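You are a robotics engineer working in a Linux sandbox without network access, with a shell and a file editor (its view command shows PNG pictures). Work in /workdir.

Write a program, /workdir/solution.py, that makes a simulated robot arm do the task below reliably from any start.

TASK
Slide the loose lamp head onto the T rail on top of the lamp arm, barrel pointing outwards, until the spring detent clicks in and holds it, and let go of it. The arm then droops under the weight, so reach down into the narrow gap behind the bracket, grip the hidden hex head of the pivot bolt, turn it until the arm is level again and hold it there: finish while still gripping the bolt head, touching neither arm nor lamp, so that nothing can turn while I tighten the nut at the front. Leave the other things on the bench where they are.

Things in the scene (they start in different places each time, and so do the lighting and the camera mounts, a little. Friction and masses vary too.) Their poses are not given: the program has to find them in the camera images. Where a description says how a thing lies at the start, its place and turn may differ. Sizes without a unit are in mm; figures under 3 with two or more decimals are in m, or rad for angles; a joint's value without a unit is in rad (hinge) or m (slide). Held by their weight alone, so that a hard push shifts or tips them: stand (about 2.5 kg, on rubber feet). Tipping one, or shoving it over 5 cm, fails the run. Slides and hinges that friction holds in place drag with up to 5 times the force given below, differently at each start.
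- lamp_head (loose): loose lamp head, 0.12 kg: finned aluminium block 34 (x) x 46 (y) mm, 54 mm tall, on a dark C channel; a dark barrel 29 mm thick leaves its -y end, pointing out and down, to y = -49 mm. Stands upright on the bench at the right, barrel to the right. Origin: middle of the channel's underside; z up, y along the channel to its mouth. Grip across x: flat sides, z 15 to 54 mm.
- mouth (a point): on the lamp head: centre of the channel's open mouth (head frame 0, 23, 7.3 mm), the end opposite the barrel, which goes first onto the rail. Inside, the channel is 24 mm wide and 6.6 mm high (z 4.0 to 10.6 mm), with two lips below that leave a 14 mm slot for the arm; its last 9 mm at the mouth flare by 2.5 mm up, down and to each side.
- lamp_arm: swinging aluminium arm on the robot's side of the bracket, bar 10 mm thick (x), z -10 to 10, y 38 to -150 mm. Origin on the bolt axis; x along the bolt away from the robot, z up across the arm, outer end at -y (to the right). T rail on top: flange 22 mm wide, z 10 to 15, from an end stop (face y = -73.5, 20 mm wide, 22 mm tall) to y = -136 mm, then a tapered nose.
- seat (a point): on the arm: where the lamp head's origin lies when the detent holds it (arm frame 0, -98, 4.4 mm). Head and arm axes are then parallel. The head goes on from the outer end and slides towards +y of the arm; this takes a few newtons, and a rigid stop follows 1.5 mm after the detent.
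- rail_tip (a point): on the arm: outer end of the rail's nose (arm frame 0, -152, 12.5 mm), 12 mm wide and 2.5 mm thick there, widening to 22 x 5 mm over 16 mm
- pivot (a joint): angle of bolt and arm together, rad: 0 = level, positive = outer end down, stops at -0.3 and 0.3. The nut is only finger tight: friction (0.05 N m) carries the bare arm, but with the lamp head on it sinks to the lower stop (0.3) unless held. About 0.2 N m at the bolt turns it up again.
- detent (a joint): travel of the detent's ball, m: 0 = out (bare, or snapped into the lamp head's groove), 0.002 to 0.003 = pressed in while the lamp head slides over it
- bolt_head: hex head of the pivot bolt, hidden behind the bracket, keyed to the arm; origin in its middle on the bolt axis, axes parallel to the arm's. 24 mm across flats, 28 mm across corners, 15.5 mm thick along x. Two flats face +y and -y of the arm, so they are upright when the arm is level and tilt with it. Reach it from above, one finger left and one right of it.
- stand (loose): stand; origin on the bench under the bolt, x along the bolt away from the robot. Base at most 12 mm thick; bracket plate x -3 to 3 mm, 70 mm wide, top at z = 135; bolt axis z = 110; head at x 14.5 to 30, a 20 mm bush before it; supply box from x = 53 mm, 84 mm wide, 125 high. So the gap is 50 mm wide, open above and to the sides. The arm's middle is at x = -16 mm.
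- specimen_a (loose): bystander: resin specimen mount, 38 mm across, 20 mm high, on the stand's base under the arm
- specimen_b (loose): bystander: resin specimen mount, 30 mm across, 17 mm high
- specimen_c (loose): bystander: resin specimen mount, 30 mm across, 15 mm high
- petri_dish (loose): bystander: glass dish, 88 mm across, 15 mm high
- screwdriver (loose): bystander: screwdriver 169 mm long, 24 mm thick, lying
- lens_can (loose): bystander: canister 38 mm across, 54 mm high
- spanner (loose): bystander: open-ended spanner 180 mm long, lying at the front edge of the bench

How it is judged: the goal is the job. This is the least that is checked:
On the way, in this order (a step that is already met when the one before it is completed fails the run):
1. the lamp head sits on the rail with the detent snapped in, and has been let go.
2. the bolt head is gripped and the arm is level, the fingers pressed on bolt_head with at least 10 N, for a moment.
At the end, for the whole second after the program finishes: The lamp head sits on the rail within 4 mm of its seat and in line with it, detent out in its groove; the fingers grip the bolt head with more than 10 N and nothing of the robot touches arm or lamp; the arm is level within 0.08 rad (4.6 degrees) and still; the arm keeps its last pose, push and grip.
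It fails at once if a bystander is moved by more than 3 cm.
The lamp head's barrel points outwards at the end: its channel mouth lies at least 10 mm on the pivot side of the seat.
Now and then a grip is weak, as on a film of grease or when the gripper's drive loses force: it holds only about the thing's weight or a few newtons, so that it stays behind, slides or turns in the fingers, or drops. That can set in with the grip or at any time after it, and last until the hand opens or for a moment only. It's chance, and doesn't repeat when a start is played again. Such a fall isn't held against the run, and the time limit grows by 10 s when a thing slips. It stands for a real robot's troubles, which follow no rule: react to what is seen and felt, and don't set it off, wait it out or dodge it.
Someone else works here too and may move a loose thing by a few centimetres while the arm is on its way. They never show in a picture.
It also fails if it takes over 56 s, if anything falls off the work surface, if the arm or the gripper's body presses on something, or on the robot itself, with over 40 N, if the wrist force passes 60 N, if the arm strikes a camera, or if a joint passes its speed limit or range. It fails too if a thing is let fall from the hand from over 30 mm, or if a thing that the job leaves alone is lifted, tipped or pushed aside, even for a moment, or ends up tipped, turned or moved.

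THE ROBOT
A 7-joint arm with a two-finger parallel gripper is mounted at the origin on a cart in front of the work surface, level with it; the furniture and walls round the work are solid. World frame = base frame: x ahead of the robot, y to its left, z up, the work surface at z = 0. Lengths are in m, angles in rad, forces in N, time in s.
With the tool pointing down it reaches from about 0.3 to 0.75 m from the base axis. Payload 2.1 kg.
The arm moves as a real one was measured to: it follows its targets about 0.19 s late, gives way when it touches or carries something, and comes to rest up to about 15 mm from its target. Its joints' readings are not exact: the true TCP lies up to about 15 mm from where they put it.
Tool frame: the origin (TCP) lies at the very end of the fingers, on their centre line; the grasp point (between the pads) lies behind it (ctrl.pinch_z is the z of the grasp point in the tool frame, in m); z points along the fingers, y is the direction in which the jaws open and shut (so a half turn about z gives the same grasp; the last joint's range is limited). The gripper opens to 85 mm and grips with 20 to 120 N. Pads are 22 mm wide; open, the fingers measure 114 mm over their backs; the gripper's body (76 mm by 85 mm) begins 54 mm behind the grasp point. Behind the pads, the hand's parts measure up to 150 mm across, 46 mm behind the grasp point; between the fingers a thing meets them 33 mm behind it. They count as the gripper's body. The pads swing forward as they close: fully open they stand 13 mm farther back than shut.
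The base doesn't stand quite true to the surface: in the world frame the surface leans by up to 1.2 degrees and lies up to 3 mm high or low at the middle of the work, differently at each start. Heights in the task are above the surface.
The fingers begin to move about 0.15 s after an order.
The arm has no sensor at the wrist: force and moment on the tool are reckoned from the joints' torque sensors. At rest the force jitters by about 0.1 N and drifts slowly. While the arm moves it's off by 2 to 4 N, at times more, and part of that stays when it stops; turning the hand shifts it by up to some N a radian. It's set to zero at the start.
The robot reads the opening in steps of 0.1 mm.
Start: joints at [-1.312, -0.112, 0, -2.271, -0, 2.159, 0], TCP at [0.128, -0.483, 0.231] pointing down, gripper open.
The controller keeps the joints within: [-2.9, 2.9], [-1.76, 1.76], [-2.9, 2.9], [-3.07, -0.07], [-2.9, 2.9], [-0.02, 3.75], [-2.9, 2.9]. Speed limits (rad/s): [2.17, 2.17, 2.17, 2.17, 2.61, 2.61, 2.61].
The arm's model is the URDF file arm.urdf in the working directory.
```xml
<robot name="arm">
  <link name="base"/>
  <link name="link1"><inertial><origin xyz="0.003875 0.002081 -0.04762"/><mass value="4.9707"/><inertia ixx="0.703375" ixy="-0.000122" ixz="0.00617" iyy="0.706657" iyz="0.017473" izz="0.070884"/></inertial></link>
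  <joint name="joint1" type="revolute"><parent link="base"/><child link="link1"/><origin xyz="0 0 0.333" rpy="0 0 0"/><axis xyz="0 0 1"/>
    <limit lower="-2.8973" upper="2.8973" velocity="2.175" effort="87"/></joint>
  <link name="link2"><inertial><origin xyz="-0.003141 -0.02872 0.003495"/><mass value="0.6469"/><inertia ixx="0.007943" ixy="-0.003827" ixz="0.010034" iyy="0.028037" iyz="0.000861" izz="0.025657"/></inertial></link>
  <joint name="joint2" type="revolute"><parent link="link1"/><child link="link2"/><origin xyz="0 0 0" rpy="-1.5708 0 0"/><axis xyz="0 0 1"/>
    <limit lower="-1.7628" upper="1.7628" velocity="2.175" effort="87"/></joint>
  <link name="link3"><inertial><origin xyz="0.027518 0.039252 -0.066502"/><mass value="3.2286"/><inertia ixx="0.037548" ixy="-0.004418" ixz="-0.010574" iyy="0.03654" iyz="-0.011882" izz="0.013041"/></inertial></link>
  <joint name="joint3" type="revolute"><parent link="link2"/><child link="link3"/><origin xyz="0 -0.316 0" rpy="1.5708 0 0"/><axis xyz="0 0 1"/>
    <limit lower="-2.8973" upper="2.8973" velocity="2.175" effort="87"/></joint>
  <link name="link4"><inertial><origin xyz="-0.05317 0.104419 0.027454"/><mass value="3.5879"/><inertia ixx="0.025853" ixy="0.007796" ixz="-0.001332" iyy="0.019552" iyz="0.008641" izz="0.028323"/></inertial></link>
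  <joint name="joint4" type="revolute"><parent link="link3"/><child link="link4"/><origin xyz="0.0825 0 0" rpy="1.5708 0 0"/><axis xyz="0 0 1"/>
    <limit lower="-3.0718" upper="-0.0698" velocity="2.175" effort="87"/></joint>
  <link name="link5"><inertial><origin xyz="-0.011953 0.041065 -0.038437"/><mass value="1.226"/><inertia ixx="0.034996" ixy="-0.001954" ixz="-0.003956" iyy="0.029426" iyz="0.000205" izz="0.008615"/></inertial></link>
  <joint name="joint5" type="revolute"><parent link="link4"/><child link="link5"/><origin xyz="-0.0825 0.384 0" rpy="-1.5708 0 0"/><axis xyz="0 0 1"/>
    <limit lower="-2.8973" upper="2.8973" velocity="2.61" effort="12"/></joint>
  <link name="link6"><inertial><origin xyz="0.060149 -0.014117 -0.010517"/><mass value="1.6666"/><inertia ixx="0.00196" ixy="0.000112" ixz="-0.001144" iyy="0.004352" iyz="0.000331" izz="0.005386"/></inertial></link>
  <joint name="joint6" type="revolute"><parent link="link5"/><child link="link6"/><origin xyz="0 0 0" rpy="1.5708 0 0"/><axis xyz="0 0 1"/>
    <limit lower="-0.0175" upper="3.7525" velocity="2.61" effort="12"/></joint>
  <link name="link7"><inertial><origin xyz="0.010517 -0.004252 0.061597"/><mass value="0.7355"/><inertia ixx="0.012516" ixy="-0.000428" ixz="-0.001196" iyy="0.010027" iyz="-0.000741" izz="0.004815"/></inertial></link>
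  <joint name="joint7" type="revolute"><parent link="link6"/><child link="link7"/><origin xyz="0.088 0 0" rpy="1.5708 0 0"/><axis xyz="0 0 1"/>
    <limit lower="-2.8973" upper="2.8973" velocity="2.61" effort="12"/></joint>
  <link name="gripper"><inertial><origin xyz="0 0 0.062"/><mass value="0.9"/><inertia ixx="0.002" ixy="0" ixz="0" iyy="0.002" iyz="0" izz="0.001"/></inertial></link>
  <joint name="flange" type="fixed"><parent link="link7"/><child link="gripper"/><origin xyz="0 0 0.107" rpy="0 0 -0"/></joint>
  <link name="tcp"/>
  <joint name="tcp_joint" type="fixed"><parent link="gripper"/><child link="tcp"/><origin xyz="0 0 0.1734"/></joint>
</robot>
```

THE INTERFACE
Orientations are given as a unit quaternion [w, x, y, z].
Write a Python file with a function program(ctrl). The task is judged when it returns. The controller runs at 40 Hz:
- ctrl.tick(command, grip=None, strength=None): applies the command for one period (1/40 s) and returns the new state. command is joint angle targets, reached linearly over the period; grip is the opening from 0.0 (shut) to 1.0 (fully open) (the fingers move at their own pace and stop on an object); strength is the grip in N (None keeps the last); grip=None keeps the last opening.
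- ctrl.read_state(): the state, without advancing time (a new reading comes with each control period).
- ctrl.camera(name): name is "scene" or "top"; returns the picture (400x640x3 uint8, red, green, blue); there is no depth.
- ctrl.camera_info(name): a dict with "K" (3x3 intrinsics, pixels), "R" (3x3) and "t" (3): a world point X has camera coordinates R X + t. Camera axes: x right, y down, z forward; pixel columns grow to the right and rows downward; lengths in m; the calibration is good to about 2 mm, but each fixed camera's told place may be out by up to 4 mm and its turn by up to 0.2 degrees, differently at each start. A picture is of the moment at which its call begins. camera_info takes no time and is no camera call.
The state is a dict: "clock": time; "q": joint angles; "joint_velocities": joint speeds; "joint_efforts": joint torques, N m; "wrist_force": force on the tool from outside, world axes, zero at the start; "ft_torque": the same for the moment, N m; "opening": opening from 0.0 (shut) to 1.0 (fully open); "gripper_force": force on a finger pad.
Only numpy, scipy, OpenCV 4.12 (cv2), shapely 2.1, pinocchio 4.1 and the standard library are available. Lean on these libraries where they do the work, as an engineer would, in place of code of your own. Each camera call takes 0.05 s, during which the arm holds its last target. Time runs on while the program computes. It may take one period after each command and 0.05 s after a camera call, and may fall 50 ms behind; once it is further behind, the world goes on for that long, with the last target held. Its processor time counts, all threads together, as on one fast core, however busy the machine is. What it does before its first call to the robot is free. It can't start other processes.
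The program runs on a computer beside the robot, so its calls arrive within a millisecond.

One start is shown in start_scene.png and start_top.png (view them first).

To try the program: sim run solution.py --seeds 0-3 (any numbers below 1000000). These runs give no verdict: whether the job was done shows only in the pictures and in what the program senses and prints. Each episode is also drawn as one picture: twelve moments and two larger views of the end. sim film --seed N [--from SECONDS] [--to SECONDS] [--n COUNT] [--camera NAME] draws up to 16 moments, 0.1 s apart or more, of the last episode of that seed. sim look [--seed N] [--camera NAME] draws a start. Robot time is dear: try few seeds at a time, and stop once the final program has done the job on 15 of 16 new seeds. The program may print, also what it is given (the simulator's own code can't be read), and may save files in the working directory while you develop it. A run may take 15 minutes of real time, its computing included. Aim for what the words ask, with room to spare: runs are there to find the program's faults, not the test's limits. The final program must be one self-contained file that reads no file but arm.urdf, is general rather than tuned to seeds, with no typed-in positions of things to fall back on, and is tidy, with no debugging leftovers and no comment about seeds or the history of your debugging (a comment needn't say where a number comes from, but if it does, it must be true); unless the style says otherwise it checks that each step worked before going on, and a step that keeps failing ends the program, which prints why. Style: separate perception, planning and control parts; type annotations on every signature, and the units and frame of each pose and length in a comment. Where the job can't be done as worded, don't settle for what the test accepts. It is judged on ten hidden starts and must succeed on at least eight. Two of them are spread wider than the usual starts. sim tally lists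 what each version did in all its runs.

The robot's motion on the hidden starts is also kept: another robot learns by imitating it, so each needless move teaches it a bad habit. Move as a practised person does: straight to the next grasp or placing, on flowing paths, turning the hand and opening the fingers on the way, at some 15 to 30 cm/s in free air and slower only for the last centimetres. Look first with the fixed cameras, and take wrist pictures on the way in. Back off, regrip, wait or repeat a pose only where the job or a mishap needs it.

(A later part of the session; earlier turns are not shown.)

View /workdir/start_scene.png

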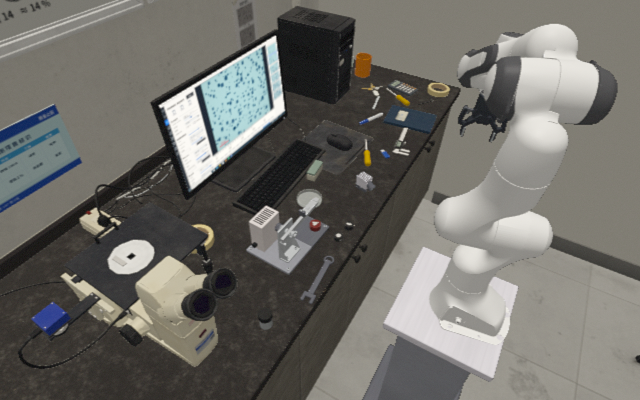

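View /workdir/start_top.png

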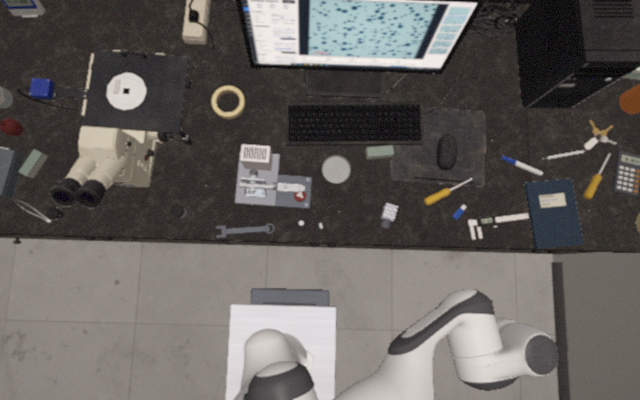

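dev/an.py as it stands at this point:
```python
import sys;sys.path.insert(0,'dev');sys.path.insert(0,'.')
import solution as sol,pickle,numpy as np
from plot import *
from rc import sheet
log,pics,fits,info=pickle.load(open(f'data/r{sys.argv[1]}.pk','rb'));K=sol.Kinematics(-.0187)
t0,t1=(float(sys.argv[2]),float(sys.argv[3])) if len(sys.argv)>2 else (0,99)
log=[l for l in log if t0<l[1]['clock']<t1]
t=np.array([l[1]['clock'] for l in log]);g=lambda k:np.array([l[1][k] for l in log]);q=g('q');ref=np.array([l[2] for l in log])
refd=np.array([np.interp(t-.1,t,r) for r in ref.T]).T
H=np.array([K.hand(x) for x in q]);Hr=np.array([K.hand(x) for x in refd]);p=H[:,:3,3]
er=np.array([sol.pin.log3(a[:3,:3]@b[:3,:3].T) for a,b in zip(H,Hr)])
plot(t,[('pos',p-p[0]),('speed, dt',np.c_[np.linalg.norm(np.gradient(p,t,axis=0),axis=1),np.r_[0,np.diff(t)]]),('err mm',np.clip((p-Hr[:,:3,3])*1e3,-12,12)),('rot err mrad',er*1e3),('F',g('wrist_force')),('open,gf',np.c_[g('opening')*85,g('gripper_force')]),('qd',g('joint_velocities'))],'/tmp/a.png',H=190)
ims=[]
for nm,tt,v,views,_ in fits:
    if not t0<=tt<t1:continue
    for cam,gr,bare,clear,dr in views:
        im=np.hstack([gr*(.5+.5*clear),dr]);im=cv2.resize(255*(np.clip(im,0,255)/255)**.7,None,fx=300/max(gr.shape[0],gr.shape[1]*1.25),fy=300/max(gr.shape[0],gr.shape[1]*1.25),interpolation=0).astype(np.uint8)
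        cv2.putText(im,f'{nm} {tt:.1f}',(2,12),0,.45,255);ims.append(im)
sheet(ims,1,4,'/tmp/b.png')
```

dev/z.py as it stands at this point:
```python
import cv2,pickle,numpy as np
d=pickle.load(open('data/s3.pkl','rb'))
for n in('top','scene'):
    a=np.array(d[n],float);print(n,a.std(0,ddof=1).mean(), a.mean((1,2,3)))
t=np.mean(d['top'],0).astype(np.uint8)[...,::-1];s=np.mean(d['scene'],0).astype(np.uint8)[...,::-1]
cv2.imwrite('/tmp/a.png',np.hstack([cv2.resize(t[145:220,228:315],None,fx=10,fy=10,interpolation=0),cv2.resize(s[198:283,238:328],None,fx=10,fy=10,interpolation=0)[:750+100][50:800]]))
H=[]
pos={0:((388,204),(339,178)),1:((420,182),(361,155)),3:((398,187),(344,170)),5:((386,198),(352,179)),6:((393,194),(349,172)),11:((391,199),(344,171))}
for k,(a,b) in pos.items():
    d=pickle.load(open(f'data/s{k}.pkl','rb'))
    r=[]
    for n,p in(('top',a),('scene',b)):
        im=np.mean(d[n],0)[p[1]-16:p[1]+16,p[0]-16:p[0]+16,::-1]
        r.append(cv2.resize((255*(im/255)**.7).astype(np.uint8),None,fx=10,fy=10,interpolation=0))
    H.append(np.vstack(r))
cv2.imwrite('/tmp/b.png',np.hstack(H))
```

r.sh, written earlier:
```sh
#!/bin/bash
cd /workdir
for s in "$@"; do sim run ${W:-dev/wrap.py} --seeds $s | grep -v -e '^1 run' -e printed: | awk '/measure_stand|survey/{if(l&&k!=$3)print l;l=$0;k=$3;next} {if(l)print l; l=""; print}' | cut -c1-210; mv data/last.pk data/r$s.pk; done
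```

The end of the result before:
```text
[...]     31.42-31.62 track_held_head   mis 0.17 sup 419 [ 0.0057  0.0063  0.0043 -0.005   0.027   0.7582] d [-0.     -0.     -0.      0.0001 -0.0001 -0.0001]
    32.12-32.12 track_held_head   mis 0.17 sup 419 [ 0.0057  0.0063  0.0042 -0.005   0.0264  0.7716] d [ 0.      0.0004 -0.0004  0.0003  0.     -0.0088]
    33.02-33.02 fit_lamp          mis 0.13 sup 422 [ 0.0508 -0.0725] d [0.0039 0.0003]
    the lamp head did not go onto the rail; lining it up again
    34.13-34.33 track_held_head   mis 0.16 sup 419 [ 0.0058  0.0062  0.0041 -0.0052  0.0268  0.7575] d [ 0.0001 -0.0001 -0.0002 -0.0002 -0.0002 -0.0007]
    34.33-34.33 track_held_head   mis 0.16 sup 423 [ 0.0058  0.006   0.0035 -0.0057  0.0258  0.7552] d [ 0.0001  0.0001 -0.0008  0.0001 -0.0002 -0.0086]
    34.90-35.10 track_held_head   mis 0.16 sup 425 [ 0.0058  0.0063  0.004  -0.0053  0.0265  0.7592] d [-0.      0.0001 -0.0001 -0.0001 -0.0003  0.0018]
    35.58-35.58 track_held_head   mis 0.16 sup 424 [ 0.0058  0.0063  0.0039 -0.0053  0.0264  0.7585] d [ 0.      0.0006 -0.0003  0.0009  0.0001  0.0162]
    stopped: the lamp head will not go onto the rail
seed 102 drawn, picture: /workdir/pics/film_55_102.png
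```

```bash
cd /workdir && python dev/an.py 102 17.4 19.5 && cp /tmp/b.png /tmp/b1.png && cat > /tmp/z.py <<'E'
import pickle,sys,cv2,numpy as np
log,pics,fits,ci=pickle.load(open(f'data/r{sys.argv[1]}.pk','rb'))
rows=[]
for T in map(float,sys.argv[2:]):
    f=min([f for f in fits],key=lambda f:abs(f[1]-T));r=[]
    for cam,gr,bare,clear,dr in f[3]:
        for im in(gr,dr):
            k=400/max(gr.shape);x=cv2.resize(255*(np.clip(im,0,255)/255)**.7,None,fx=k,fy=k,interpolation=cv2.INTER_CUBIC).clip(0,255).astype(np.uint8)
            c=np.zeros((400,400),np.uint8);c[:x.shape[0],:x.shape[1]]=x[:400,:400];c[::50,::4]=255;c[::4,::50]=255;r.append(c)
    while len(r)<4:r.append(r[0]*0)
    rows.append(np.hstack(r))
cv2.imwrite('/tmp/c.png',np.vstack(rows))
E
python /tmp/z.py 102 0.1 35.58 33.02; python - <<'E'
import pickle,numpy as np
np.set_printoptions(suppress=True,linewidth=170,precision=4)
for s in [0,1,3,4,5,6,7,8,9,10,11,102,103]:
    f=pickle.load(open(f'/workdir/data/r{s}.pk','rb'))[2]
    h=[x[2] for x in f if x[0]=='survey' ][2];m=[x[2] for x in f if x[0]=='measure_stand'][-1]
    d=m[:2]-h[:2];pred=h[2]+m[4]*d[1]-m[5]*d[0]
    print(s,'yaw %.2f'%h[3],'head z %.4f'%h[2],'stand z %.4f'%m[2],'mismatch %.4f'%(m[2]-pred),'nudge',h[4:],m[7:],m[7:]-h[4:],'lean',m[4:6])
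E
```

View /tmp/c.png

View /tmp/a.png

```text
0 yaw -0.41 head z -0.0031 stand z 0.0024 mismatch 0.0008 nudge [0.0093 0.0022] [0.0089 0.0015] [-0.0004 -0.0007] lean [ 0.0099 -0.0005]
1 yaw 2.07 head z -0.0017 stand z -0.0084 mismatch -0.0054 nudge [-0.0041 -0.0006] [-0.0004 -0.0067] [ 0.0037 -0.0062] lean [-0.0016  0.014 ]
3 yaw -0.02 head z 0.0011 stand z -0.0028 mismatch -0.0057 nudge [-0.0039  0.0005] [-0.0032 -0.0007] [ 0.0007 -0.0012] lean [ 0.0042 -0.0215]
4 yaw -0.26 head z -0.0020 stand z -0.0045 mismatch -0.0014 nudge [ 0.0022 -0.0082] [ 0.0024 -0.0065] [0.0003 0.0017] lean [-0.0017  0.0113]
5 yaw 0.61 head z -0.0033 stand z -0.0005 mismatch -0.0040 nudge [-0.0019 -0.0027] [-0.0003 -0.0033] [ 0.0016 -0.0005] lean [0.0142 0.0006]
6 yaw -2.71 head z 0.0004 stand z -0.0005 mismatch -0.0028 nudge [-0.0053 -0.0002] [-0.0064 -0.0026] [-0.0011 -0.0023] lean [0.0042 0.0093]
7 yaw -2.71 head z 0.0008 stand z 0.0025 mismatch -0.0056 nudge [0.0026 0.0049] [ 0.001  -0.0012] [-0.0016 -0.0061] lean [ 0.0177 -0.0123]
8 yaw -0.58 head z 0.0025 stand z -0.0016 mismatch -0.0039 nudge [ 0.0002 -0.001 ] [-0.0001 -0.0029] [-0.0002 -0.002 ] lean [-0.0003  0.004 ]
9 yaw -0.17 head z -0.0022 stand z -0.0033 mismatch 0.0030 nudge [0.0035 0.0013] [0.0045 0.0041] [0.001  0.0027] lean [-0.0063  0.0109]
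10 yaw 0.25 head z 0.0023 stand z 0.0013 mismatch -0.0034 nudge [0.0012 0.0016] [ 0.0007 -0.0001] [-0.0005 -0.0017] lean [0.0079 0.0118]
11 yaw 2.12 head z -0.0017 stand z -0.0058 mismatch -0.0003 nudge [-0.0024 -0.0015] [-0.0013 -0.0014] [0.0011 0.0001] lean [-0.0084 -0.0073]
102 yaw -3.12 head z -0.0010 stand z -0.0041 mismatch -0.0072 nudge [0.0056 0.0044] [ 0.0082 -0.0012] [ 0.0026 -0.0055] lean [ 0.0114 -0.0034]
103 yaw -2.88 head z -0.0007 stand z 0.0026 mismatch 0.0018 nudge [ 0.0065 -0.0021] [ 0.0057 -0.0023] [-0.0008 -0.0002] lean [ 0.0028 -0.0106]
```

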